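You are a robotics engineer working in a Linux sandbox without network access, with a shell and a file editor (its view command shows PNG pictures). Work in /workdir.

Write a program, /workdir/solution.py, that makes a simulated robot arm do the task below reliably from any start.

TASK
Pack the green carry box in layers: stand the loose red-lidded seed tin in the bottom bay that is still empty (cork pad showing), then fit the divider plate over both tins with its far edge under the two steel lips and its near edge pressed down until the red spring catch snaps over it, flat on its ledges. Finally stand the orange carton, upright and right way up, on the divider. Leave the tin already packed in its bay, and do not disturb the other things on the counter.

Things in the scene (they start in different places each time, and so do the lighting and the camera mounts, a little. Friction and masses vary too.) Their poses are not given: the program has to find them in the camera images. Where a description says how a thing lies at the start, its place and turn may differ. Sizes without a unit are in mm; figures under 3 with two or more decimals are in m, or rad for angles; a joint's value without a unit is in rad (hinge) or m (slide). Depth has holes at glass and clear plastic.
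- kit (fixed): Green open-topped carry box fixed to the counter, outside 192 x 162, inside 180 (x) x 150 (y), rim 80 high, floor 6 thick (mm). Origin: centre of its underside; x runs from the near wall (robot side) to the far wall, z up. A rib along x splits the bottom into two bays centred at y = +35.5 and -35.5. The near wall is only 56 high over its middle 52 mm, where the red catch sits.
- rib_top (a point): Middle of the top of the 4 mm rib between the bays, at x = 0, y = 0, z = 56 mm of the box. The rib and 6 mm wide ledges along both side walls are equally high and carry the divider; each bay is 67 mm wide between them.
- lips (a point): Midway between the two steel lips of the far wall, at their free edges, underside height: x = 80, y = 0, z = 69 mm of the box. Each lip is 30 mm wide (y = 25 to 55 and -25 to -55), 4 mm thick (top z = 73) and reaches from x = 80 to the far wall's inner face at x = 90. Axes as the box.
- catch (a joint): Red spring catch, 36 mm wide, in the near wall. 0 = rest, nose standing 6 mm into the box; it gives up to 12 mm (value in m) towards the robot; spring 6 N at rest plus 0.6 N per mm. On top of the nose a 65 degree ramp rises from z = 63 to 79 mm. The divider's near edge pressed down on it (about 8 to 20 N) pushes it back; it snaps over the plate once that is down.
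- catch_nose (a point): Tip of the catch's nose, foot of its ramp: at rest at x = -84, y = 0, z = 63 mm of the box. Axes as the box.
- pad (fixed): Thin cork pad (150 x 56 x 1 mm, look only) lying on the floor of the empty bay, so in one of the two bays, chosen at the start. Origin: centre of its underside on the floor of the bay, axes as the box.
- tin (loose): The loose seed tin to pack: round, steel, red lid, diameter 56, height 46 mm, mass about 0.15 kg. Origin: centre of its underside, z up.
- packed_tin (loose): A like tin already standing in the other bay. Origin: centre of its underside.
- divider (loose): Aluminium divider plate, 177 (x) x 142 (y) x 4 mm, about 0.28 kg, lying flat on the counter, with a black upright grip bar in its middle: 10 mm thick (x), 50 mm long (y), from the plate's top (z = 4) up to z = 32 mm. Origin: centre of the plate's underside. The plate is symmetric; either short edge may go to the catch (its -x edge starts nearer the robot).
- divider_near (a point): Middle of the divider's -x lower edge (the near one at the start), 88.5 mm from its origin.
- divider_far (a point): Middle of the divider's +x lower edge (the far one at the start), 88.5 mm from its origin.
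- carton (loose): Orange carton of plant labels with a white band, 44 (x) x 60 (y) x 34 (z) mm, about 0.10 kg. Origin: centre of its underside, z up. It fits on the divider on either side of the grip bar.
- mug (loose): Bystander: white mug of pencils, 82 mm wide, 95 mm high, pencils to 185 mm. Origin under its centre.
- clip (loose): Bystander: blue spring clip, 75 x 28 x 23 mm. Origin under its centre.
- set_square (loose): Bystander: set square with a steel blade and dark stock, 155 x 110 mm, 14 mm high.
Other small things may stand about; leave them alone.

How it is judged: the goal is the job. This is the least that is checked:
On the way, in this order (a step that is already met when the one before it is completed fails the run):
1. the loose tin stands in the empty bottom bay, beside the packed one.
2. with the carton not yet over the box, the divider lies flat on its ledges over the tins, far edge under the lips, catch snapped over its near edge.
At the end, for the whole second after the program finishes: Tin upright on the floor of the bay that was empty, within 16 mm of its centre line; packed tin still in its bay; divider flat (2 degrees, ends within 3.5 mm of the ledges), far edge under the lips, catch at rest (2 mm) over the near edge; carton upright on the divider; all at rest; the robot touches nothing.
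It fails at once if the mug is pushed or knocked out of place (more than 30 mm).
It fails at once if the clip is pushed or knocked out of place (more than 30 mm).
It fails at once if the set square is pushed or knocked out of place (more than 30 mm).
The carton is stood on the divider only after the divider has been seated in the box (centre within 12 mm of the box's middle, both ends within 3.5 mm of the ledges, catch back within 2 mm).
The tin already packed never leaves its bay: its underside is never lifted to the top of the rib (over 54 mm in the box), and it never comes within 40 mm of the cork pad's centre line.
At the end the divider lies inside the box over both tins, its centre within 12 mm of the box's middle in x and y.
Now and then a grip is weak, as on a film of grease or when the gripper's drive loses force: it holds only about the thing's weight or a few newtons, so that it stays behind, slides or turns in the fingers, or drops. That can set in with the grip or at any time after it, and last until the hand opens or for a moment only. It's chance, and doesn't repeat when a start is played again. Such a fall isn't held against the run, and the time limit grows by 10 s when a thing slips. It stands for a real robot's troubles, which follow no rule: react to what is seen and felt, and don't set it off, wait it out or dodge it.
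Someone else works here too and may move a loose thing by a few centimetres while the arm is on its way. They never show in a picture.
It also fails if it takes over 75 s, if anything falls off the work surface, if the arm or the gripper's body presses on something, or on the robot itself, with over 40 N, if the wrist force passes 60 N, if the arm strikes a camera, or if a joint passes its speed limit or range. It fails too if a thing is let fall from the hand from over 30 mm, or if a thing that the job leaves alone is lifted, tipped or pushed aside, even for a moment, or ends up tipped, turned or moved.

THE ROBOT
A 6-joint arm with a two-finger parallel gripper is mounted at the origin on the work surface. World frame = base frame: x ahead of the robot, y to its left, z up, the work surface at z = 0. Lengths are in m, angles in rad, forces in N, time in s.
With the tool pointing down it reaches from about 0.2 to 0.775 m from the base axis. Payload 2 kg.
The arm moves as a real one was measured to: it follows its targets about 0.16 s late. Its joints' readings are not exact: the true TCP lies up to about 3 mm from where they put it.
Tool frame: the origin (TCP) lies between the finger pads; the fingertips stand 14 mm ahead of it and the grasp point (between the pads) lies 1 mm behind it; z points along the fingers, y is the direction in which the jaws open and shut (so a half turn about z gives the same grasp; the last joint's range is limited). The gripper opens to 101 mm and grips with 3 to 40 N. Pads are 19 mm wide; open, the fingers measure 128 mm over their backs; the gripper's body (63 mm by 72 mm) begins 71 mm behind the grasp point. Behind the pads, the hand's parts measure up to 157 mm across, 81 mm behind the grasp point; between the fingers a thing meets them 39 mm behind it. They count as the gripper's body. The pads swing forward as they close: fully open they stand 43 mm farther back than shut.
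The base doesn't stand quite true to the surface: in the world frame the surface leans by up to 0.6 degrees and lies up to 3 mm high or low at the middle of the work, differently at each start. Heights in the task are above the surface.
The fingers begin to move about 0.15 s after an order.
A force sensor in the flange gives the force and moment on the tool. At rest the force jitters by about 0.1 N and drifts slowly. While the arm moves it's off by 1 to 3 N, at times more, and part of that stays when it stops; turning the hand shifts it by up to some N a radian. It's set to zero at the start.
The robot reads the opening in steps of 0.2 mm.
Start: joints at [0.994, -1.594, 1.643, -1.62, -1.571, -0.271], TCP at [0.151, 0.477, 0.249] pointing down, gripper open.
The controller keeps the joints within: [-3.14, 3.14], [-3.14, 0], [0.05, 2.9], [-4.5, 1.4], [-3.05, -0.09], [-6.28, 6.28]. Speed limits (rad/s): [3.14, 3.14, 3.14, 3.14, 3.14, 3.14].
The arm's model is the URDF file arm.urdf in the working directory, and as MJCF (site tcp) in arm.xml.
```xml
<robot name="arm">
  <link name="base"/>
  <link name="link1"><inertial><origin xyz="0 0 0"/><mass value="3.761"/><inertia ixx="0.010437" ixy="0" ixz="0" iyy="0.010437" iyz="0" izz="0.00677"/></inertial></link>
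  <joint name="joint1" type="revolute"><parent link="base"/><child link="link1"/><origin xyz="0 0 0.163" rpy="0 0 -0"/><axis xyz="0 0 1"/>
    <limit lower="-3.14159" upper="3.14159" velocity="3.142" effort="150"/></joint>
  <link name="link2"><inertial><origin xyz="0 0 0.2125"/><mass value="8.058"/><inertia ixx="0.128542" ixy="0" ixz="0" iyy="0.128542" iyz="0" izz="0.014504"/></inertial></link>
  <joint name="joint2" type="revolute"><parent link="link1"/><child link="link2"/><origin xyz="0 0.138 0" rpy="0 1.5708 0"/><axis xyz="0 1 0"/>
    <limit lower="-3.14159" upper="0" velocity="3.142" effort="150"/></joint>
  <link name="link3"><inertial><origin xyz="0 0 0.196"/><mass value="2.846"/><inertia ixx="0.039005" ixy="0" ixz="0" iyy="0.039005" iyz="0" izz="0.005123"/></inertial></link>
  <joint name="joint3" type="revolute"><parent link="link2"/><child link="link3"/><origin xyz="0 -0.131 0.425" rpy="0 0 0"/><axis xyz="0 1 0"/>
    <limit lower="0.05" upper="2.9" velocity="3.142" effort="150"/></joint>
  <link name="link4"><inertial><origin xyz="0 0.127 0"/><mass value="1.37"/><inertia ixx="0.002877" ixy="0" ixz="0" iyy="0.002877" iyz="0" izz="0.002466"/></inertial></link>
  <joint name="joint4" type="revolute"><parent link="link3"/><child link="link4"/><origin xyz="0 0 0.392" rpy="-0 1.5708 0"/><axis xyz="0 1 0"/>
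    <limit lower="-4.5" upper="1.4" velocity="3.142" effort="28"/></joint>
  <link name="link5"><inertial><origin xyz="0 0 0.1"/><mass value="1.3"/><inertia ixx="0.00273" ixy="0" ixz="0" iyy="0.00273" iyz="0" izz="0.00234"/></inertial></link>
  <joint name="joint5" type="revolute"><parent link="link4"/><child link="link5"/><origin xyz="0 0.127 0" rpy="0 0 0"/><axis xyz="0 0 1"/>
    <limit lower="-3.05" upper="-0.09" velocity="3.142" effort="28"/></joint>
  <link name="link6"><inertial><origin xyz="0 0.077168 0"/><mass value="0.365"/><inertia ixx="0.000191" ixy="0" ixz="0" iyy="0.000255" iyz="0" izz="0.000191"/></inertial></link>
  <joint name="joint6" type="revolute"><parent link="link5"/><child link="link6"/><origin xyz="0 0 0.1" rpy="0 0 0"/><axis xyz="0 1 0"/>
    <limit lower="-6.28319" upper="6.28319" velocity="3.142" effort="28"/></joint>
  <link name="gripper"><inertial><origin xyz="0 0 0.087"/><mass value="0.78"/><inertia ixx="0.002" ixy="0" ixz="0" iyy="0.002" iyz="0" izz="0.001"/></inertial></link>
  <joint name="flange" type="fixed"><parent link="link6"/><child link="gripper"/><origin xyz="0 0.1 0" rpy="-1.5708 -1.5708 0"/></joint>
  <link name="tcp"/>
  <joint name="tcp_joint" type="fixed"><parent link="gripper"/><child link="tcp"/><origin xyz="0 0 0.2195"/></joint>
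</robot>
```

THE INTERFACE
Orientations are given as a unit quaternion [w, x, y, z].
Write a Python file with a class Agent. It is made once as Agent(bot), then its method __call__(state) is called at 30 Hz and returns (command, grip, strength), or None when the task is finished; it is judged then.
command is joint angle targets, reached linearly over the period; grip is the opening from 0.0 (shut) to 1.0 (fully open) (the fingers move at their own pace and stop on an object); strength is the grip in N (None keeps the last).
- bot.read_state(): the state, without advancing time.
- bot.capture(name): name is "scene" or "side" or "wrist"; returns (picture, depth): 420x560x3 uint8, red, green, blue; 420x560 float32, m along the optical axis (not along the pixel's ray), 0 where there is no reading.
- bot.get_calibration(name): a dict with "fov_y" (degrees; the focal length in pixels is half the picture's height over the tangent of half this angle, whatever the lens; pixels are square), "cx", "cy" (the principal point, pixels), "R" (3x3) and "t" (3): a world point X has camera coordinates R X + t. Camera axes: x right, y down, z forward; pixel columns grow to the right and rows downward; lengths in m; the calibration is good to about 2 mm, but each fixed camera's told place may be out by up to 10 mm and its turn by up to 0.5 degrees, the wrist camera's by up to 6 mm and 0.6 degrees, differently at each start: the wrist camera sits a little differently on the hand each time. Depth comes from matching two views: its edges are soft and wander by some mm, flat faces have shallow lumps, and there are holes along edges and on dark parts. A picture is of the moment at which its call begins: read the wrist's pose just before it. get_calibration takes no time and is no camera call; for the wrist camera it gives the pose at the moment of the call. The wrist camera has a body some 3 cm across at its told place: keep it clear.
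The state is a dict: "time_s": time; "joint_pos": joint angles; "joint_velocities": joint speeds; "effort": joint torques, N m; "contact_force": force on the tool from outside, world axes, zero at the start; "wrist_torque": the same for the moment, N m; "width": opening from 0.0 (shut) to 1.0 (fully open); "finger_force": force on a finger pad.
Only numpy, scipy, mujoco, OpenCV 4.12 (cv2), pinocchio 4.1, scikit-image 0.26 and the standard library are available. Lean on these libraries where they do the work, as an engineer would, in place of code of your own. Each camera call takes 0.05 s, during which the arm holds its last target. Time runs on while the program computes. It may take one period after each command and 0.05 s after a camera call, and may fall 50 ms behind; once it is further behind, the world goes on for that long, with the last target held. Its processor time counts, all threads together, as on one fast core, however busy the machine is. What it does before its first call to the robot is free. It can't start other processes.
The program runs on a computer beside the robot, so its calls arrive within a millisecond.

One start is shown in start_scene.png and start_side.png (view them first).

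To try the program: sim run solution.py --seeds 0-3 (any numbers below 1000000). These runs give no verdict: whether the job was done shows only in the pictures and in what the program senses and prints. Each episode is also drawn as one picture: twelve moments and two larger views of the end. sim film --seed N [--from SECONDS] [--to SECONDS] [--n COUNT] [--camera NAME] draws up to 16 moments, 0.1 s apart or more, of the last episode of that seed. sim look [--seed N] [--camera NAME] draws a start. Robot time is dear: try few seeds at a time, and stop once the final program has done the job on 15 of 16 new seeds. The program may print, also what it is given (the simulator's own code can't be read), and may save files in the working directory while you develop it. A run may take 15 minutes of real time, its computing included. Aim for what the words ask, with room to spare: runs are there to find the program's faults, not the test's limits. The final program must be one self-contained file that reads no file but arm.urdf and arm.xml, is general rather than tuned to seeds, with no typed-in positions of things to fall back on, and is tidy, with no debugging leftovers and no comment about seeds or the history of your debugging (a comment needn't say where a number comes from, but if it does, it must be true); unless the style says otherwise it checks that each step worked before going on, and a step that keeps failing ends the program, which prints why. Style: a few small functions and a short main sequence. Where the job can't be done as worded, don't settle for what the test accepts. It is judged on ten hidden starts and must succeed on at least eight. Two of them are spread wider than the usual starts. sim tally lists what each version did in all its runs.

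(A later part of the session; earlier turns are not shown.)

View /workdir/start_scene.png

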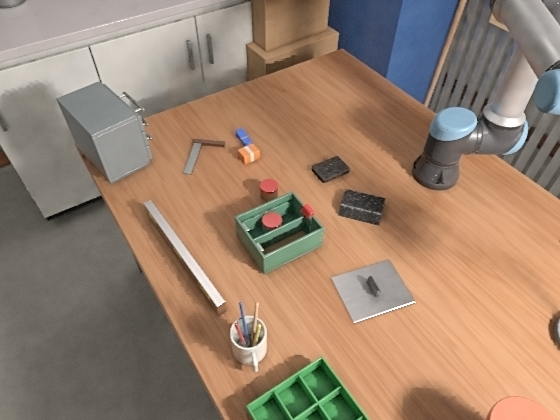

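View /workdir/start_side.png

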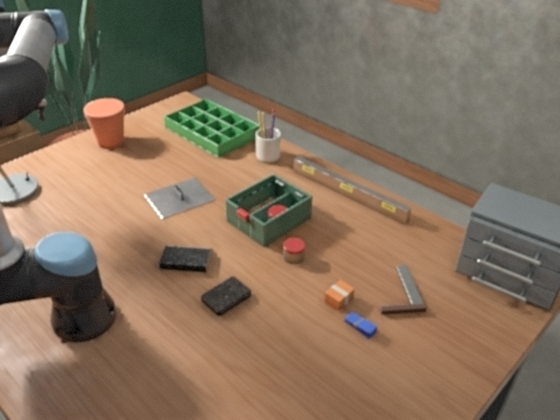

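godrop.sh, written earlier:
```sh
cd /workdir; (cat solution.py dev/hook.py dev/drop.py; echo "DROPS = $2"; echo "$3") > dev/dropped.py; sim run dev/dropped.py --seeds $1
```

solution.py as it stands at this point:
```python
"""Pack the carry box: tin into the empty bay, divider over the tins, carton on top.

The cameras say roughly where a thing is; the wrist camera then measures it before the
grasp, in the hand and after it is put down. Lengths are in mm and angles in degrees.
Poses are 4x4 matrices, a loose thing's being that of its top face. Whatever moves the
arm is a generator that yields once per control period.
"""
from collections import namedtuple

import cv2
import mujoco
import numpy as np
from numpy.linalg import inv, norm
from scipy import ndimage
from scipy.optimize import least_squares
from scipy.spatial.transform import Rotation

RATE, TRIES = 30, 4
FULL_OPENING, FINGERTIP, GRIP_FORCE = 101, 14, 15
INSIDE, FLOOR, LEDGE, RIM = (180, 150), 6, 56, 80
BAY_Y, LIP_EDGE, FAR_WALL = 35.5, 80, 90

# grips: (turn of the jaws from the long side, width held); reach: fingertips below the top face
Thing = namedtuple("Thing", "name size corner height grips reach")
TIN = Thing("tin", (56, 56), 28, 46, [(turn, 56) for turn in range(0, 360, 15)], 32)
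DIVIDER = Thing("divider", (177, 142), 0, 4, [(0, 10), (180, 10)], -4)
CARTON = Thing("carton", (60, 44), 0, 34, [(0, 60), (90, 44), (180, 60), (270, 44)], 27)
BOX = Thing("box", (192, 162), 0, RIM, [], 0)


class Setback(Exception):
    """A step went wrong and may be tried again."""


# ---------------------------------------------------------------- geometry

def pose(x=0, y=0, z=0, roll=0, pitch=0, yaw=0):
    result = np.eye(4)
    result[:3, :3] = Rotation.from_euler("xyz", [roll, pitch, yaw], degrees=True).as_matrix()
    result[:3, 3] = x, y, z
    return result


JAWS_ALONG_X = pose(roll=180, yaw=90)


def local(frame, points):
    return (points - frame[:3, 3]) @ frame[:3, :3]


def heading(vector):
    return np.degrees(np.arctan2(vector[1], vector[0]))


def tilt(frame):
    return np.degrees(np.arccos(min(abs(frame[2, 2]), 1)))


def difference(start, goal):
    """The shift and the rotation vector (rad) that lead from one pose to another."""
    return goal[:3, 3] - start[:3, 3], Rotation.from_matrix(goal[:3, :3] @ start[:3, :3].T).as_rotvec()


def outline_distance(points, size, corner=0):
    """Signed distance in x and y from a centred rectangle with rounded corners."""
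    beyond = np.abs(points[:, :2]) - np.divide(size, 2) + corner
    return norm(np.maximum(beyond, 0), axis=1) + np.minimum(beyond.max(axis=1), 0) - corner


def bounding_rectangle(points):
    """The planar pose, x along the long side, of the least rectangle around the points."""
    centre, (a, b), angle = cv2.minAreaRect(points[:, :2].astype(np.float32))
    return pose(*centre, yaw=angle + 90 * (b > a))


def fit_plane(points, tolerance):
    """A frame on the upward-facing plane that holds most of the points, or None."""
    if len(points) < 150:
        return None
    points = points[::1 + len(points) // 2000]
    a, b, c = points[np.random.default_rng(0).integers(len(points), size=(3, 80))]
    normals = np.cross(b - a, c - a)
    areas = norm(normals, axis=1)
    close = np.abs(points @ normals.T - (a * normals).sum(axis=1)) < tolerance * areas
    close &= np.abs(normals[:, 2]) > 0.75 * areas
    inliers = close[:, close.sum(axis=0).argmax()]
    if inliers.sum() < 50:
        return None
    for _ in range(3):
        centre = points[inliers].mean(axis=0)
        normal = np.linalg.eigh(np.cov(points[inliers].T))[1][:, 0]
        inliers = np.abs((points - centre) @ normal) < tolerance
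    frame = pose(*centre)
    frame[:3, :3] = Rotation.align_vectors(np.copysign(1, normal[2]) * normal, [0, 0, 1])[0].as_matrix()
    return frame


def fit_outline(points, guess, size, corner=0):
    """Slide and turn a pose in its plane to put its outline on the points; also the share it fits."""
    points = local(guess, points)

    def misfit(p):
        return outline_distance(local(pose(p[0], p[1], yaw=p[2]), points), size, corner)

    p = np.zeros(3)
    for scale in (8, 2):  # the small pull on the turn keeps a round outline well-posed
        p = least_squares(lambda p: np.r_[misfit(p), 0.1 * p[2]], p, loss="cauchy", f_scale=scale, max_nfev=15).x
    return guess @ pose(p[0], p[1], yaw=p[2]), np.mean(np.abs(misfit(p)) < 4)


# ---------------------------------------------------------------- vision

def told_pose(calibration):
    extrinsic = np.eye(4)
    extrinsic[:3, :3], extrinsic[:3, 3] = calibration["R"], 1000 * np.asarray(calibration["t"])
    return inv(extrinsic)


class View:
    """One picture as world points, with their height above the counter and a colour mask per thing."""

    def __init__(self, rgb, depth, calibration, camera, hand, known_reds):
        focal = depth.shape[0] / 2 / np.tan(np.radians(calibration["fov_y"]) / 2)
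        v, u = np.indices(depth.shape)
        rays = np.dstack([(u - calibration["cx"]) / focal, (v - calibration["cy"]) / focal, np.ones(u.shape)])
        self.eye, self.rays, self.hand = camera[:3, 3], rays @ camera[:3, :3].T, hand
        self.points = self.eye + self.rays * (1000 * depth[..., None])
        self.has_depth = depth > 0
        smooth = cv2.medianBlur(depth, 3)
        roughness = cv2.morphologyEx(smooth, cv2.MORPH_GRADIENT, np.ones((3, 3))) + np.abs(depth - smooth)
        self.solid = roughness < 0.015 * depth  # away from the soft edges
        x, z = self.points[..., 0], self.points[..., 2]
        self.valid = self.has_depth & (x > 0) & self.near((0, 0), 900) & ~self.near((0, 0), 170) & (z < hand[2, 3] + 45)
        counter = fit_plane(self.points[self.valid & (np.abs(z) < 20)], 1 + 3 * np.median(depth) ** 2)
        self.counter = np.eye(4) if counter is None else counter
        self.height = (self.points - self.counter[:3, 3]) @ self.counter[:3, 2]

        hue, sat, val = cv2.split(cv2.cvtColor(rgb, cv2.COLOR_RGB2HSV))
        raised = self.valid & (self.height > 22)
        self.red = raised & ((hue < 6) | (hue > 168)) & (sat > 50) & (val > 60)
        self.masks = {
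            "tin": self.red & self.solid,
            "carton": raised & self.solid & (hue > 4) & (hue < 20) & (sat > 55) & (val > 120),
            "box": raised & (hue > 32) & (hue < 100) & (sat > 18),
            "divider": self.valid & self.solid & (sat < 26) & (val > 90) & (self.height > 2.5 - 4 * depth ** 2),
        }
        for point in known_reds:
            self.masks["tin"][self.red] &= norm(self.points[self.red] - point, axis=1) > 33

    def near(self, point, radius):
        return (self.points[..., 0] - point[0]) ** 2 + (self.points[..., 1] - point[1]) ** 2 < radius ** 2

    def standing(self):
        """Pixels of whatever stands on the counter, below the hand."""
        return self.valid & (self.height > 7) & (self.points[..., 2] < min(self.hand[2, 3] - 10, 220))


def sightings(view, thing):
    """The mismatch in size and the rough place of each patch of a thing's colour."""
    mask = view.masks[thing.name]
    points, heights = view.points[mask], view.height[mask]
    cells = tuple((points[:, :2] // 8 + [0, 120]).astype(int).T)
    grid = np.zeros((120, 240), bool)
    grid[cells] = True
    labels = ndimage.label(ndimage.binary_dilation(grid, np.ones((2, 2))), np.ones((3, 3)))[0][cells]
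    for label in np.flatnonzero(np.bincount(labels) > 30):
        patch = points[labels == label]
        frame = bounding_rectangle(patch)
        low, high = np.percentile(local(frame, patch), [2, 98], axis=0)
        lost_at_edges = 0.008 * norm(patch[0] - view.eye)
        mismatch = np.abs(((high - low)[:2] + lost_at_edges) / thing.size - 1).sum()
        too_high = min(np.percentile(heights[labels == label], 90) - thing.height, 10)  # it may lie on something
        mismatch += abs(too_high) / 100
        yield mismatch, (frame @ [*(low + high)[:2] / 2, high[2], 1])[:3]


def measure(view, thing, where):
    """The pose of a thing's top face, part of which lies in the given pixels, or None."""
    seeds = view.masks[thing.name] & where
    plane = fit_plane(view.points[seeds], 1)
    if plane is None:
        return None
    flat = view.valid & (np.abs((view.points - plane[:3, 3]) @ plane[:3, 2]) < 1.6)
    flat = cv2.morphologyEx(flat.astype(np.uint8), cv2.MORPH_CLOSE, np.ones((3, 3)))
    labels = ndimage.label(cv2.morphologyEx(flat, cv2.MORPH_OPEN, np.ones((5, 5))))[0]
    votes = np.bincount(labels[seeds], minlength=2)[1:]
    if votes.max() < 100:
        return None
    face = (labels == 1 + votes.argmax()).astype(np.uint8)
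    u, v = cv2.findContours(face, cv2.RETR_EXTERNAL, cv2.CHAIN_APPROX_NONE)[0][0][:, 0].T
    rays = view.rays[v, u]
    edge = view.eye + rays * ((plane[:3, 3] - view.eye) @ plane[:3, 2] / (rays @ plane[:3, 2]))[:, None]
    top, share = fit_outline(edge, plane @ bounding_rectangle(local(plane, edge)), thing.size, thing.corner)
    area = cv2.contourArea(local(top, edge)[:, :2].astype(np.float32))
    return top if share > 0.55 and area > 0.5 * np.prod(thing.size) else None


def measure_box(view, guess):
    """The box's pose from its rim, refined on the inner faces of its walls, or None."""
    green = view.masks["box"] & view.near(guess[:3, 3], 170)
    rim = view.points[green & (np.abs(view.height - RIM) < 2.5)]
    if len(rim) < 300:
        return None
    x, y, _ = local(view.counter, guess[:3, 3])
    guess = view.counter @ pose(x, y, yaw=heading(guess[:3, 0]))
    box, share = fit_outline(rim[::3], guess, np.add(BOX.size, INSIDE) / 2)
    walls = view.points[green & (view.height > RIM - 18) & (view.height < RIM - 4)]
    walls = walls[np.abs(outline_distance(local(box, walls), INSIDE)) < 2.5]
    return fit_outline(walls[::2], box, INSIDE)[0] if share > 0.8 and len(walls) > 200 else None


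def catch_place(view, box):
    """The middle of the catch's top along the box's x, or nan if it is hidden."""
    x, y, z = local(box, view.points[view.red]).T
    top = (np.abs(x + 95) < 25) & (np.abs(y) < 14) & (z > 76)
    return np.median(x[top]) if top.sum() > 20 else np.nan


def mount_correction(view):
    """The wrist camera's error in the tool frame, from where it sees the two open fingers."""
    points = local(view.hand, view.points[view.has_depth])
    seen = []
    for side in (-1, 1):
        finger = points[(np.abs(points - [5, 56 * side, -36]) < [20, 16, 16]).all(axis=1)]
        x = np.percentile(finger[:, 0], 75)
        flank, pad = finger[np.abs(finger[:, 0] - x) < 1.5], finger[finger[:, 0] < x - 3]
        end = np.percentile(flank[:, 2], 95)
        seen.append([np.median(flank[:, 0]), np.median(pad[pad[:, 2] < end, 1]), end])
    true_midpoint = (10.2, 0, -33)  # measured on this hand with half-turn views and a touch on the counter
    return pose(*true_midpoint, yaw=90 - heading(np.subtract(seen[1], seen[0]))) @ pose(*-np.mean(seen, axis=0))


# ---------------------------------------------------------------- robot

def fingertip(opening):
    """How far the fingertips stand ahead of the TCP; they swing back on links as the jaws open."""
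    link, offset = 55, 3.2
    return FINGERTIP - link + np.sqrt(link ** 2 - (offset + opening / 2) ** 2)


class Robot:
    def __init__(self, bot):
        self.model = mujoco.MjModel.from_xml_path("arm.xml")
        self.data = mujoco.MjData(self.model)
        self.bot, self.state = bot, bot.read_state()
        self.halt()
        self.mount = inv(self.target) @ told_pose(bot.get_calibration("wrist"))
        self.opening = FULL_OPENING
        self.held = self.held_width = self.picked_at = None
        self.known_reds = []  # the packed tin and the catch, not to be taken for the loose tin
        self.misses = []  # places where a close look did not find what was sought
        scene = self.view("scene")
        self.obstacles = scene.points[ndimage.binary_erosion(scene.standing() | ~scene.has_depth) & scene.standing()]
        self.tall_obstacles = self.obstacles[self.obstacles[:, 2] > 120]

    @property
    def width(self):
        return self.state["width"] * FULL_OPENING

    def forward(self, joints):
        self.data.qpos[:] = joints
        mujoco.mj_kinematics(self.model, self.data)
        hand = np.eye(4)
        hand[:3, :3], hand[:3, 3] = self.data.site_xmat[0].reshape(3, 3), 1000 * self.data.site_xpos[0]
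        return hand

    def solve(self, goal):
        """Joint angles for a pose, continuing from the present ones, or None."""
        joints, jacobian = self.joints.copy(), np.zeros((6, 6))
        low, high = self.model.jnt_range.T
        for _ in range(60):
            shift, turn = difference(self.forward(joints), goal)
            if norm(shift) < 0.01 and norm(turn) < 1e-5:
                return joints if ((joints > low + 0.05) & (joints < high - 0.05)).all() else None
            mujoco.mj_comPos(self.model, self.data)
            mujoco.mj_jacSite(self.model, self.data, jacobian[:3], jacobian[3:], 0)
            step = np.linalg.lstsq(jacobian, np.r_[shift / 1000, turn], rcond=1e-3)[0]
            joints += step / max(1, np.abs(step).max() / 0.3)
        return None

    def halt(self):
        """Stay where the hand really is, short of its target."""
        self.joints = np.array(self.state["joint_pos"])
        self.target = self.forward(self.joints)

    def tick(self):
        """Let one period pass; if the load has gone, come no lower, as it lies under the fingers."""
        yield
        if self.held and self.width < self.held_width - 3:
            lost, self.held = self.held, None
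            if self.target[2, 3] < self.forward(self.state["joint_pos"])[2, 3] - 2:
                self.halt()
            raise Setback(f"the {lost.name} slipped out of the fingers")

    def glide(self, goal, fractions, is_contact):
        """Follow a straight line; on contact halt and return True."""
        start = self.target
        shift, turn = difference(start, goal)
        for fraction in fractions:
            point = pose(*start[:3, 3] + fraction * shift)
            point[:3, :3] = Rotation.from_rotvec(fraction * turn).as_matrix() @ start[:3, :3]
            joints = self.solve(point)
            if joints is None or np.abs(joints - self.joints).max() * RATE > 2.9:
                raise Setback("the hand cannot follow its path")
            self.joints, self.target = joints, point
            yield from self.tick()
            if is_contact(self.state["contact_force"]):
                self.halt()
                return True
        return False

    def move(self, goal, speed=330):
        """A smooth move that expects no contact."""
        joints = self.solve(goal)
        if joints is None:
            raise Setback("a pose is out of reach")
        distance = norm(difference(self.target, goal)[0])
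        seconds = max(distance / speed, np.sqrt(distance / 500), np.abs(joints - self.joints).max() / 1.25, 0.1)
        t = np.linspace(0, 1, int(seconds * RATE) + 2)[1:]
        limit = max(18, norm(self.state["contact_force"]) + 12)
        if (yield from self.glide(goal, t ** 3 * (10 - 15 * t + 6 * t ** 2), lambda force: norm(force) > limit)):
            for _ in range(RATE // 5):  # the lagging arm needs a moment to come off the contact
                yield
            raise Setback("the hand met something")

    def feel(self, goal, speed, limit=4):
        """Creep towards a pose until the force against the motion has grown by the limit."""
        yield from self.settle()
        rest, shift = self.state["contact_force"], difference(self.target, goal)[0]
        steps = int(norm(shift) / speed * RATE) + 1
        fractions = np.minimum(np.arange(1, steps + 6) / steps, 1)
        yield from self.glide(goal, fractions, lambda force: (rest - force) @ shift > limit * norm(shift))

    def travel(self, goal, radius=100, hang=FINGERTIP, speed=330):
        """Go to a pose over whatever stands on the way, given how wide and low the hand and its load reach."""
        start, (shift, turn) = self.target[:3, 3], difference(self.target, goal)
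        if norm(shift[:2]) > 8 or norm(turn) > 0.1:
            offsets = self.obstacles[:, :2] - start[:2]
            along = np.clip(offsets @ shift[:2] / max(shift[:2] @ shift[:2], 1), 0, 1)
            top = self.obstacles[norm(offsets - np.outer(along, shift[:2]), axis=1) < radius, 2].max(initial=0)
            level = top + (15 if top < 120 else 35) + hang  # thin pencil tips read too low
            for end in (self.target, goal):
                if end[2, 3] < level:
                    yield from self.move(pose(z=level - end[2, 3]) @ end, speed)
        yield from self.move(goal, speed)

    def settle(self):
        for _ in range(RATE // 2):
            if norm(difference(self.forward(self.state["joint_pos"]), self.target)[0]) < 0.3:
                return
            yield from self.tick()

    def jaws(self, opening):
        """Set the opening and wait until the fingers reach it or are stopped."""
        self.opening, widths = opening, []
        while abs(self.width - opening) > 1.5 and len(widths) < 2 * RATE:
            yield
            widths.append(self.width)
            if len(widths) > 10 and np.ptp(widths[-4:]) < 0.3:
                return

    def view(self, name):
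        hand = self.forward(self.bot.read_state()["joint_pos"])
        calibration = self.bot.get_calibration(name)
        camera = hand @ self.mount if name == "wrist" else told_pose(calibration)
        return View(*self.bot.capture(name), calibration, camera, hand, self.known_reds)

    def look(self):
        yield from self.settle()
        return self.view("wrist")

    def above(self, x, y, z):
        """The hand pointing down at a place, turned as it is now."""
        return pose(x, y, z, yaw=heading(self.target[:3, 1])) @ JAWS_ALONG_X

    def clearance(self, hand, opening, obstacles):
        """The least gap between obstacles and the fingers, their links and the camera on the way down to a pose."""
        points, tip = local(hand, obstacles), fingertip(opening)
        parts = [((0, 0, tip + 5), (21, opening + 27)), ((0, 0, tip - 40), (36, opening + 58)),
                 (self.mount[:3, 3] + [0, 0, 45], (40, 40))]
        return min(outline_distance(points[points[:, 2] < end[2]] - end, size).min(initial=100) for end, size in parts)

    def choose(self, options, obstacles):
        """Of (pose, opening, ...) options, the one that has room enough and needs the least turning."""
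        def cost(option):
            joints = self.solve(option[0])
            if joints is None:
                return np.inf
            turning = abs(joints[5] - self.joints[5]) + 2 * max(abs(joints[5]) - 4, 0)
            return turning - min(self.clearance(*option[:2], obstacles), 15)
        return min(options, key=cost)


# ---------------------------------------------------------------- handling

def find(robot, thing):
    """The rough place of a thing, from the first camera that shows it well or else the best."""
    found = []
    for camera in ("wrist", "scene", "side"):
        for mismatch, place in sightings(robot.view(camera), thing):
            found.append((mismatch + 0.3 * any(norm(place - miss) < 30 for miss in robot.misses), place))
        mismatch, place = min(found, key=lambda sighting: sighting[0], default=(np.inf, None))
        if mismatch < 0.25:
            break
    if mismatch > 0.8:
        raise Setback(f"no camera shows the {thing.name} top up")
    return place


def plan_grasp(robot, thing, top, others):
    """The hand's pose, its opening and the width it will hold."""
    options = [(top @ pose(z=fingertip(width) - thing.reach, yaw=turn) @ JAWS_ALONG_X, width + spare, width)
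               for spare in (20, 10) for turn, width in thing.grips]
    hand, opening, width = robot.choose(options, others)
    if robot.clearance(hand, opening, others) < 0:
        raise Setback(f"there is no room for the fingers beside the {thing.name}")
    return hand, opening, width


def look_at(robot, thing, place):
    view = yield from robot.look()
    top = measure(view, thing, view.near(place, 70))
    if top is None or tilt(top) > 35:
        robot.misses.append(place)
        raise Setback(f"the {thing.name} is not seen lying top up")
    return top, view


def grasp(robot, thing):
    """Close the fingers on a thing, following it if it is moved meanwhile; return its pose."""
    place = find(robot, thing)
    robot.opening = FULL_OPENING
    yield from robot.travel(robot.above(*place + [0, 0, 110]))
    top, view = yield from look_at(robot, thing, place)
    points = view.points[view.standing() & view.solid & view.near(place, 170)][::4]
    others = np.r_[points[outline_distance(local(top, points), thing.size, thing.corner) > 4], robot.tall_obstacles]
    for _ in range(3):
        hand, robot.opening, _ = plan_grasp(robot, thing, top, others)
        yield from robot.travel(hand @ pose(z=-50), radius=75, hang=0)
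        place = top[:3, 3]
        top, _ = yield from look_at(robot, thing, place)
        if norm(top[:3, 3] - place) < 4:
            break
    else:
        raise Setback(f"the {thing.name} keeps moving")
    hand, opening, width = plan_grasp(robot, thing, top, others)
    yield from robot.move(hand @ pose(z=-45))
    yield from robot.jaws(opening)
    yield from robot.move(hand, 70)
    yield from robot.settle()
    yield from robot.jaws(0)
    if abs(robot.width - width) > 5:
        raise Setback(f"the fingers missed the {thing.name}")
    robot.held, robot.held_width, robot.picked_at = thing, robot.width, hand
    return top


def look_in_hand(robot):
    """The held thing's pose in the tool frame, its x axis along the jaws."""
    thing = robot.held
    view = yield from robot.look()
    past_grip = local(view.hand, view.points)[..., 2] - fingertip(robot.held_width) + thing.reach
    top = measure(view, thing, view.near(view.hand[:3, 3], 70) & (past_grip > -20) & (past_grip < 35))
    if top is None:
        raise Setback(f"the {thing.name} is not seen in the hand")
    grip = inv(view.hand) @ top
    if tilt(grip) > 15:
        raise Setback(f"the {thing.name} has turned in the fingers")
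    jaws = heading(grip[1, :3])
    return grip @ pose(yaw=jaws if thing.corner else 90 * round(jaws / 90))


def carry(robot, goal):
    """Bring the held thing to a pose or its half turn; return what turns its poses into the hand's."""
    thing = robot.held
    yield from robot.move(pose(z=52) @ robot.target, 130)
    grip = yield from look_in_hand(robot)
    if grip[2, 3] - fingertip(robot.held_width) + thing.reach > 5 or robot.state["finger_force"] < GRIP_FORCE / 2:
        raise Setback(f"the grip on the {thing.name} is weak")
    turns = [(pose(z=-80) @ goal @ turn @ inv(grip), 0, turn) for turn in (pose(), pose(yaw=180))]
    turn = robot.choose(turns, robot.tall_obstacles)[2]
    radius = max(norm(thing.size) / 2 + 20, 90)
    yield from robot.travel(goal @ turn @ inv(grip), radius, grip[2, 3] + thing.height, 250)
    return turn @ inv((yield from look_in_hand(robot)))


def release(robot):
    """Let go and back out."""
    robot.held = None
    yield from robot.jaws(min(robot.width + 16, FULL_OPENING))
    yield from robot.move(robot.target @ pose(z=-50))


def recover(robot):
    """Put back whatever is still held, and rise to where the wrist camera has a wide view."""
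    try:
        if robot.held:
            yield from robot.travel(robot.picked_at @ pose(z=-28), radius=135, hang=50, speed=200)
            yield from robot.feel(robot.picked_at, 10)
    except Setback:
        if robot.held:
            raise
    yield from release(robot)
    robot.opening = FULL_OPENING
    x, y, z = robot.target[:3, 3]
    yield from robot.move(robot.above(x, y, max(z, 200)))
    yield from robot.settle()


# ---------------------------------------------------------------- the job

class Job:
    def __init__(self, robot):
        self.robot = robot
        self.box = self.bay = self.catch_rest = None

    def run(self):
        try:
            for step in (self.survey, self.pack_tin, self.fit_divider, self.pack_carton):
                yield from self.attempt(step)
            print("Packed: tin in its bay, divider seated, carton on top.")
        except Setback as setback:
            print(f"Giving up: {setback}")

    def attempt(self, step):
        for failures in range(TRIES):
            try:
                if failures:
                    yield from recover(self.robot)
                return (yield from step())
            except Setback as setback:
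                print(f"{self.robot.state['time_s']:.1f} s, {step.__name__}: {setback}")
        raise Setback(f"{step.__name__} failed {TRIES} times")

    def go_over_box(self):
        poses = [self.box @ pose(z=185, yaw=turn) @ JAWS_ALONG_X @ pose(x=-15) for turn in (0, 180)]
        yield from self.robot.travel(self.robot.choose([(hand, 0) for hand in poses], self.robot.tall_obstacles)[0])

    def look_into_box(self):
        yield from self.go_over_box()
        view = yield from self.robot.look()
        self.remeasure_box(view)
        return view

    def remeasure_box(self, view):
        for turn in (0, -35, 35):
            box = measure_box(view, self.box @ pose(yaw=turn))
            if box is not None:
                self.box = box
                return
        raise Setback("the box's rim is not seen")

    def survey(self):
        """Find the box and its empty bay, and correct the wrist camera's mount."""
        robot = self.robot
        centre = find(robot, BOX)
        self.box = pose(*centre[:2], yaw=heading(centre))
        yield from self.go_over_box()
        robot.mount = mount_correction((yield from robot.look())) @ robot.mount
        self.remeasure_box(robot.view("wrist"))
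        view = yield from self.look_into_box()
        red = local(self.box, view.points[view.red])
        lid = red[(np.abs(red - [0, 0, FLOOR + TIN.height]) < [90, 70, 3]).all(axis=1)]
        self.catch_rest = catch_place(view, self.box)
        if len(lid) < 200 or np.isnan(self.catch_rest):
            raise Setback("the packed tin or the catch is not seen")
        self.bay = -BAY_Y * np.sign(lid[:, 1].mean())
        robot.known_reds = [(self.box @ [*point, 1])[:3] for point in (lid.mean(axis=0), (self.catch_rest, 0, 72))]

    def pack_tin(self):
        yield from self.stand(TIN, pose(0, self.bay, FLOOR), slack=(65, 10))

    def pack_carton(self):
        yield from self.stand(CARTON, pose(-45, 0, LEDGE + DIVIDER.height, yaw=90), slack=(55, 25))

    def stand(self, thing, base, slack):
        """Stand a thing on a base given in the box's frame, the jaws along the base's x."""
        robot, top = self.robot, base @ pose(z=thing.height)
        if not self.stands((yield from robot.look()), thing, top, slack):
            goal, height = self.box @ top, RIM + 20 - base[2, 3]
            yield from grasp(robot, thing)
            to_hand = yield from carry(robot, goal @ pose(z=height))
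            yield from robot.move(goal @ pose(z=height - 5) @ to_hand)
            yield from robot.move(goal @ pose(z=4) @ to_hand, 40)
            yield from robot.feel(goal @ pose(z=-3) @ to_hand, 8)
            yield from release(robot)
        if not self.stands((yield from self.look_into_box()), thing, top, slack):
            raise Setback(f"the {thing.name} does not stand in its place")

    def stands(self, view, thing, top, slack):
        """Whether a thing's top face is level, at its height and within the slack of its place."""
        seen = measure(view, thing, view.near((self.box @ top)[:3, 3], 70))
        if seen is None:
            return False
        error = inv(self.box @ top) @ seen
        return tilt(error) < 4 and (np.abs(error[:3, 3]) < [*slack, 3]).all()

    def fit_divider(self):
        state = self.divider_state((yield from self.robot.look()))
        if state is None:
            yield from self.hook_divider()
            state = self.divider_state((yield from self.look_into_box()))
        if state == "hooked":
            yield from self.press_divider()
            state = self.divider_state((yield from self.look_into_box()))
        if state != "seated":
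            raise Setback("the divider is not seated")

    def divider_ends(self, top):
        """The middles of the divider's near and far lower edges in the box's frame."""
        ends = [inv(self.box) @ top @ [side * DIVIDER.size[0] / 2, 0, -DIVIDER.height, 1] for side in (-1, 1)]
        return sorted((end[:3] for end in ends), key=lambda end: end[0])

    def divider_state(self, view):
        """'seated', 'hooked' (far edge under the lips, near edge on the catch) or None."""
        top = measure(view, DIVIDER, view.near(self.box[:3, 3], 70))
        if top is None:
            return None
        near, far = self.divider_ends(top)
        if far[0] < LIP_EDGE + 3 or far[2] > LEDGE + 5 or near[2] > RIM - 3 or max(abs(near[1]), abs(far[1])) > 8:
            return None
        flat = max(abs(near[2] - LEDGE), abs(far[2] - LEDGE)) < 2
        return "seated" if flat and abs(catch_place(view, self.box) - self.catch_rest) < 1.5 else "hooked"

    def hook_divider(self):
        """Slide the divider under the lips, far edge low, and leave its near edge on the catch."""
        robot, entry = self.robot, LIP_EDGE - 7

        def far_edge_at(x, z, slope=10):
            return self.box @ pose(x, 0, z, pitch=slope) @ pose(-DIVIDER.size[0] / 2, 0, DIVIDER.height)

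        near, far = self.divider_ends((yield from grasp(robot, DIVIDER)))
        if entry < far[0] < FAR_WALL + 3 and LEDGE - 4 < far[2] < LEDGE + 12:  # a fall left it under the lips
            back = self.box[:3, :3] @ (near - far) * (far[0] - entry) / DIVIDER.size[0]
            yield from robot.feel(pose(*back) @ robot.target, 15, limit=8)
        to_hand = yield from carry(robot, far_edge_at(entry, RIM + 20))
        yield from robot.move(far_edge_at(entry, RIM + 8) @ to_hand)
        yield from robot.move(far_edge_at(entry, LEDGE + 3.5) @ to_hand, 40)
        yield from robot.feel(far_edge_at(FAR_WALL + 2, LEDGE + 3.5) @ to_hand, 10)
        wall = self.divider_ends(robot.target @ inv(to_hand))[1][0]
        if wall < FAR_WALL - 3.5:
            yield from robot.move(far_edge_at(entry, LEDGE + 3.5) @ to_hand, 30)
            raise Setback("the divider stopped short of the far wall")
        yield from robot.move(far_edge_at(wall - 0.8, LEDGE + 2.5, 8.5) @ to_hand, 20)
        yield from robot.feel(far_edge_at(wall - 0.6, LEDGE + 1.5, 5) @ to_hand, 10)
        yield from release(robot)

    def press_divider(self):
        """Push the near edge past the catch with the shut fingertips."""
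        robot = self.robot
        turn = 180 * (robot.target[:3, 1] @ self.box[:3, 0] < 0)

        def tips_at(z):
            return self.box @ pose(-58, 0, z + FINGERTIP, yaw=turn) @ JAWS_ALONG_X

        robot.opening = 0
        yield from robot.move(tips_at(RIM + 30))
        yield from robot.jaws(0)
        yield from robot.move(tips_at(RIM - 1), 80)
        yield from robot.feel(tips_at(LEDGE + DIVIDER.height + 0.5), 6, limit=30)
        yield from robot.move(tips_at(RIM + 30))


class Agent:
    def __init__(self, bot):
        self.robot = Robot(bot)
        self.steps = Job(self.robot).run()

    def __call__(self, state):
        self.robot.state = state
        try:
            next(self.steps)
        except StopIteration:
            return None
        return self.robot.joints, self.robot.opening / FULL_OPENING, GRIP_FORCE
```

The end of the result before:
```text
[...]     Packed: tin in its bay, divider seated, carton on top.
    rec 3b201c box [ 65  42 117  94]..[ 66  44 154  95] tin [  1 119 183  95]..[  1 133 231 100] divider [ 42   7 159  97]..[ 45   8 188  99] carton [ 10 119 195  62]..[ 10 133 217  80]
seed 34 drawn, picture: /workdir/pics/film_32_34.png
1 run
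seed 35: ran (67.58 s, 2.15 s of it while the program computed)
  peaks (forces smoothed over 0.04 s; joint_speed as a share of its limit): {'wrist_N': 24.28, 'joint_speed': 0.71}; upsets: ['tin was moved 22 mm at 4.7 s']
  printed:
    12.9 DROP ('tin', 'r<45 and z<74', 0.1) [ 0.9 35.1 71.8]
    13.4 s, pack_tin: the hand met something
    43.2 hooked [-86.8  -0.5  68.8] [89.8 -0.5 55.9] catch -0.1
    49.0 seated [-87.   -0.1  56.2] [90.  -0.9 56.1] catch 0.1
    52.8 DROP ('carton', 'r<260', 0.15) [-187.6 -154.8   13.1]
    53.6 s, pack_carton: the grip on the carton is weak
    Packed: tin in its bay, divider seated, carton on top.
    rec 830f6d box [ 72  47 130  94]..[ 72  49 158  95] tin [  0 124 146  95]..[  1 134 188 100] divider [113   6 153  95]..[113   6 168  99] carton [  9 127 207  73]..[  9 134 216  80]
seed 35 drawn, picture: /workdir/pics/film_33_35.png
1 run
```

```bash
cd /workdir && python - <<'EOF'
s=open('solution.py').read()
def rep(a,b):
    global s
    assert s.count(a)==1,(s.count(a),a)
    s=s.replace(a,b)
rep('''            yield from robot.move(goal @ pose(z=4) @ to_hand, 40)
''','''            yield from robot.move(goal @ pose(z=thing.reach + 8) @ to_hand, 55)
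            yield from robot.feel(goal @ pose(z=4) @ to_hand, 25)  # it lands early if it has slid in the fingers
''')
open('solution.py','w').write(s)
EOF
bash dev/godrop.sh 35 "[('tin','r<45 and z<74',.1)]"; rm -f dev/rec_*; sim run solution.py --seeds 100-103
```

```text
seed 35: ran (51.48 s, 1.84 s of it while the program computed)
  peaks (forces smoothed over 0.04 s; joint_speed as a share of its limit): {'wrist_N': 6.1, 'joint_speed': 0.71}; upsets: ['tin was moved 22 mm at 4.2 s']
  printed:
    8.2 s, pack_tin: the tin slipped out of the fingers
    17.6 DROP ('tin', 'r<45 and z<74', 0.1) [ 1.3 35.2 73.8]
    17.9 s, pack_tin: the tin slipped out of the fingers
    33.2 hooked [-86.8  -1.2  68.8] [89.7 -0.7 56. ] catch -0.1
    39.0 seated [-86.6  -0.5  56.1] [90.4 -0.7 56.2] catch -0.2
    Packed: tin in its bay, divider seated, carton on top.
    rec 830f6d box [ 72  47 130  94]..[ 72  48 159  95] tin [  0 125 146  96]..[  1 134 190 100] divider [113   6 153  95]..[113   6 167  99] carton [  9 127 204  74]..[  9 134 216  79]
seed 35 drawn, picture: /workdir/pics/film_34_35.png
1 run
seed 100: ran (47.65 s, 2.77 s of it while the program computed)
  peaks (forces smoothed over 0.04 s; joint_speed as a share of its limit): {'wrist_N': 7.19, 'joint_speed': 0.7}
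  printed:
    Packed: tin in its bay, divider seated, carton on top.
seed 101: ran (47.46 s, 1.97 s of it while the program computed)
  peaks (forces smoothed over 0.04 s; joint_speed as a share of its limit): {'wrist_N': 9.58, 'joint_speed': 0.71}
  printed:
    Packed: tin in its bay, divider seated, carton on top.
seed 102: ran (47.48 s, 2.24 s of it while the program computed)
  peaks (forces smoothed over 0.04 s; joint_speed as a share of its limit): {'wrist_N': 9.4, 'joint_speed': 0.7}; upsets: ['tin was moved 26 mm at 5.2 s']
  printed:
    Packed: tin in its bay, divider seated, carton on top.
seed 103: ran (47.27 s, 1.97 s of it while the program computed)
  peaks (forces smoothed over 0.04 s; joint_speed as a share of its limit): {'wrist_N': 9.61, 'joint_speed': 0.7}; upsets: ['tin was moved 18 mm at 5.4 s']
  printed:
    Packed: tin in its bay, divider seated, carton on top.
seed 100 drawn, picture: /workdir/pics/film_38_100.png
seed 101 drawn, picture: /workdir/pics/film_38_101.png
seed 102 drawn, picture: /workdir/pics/film_38_102.png
seed 103 drawn, picture: /workdir/pics/film_38_103.png
4 run
```

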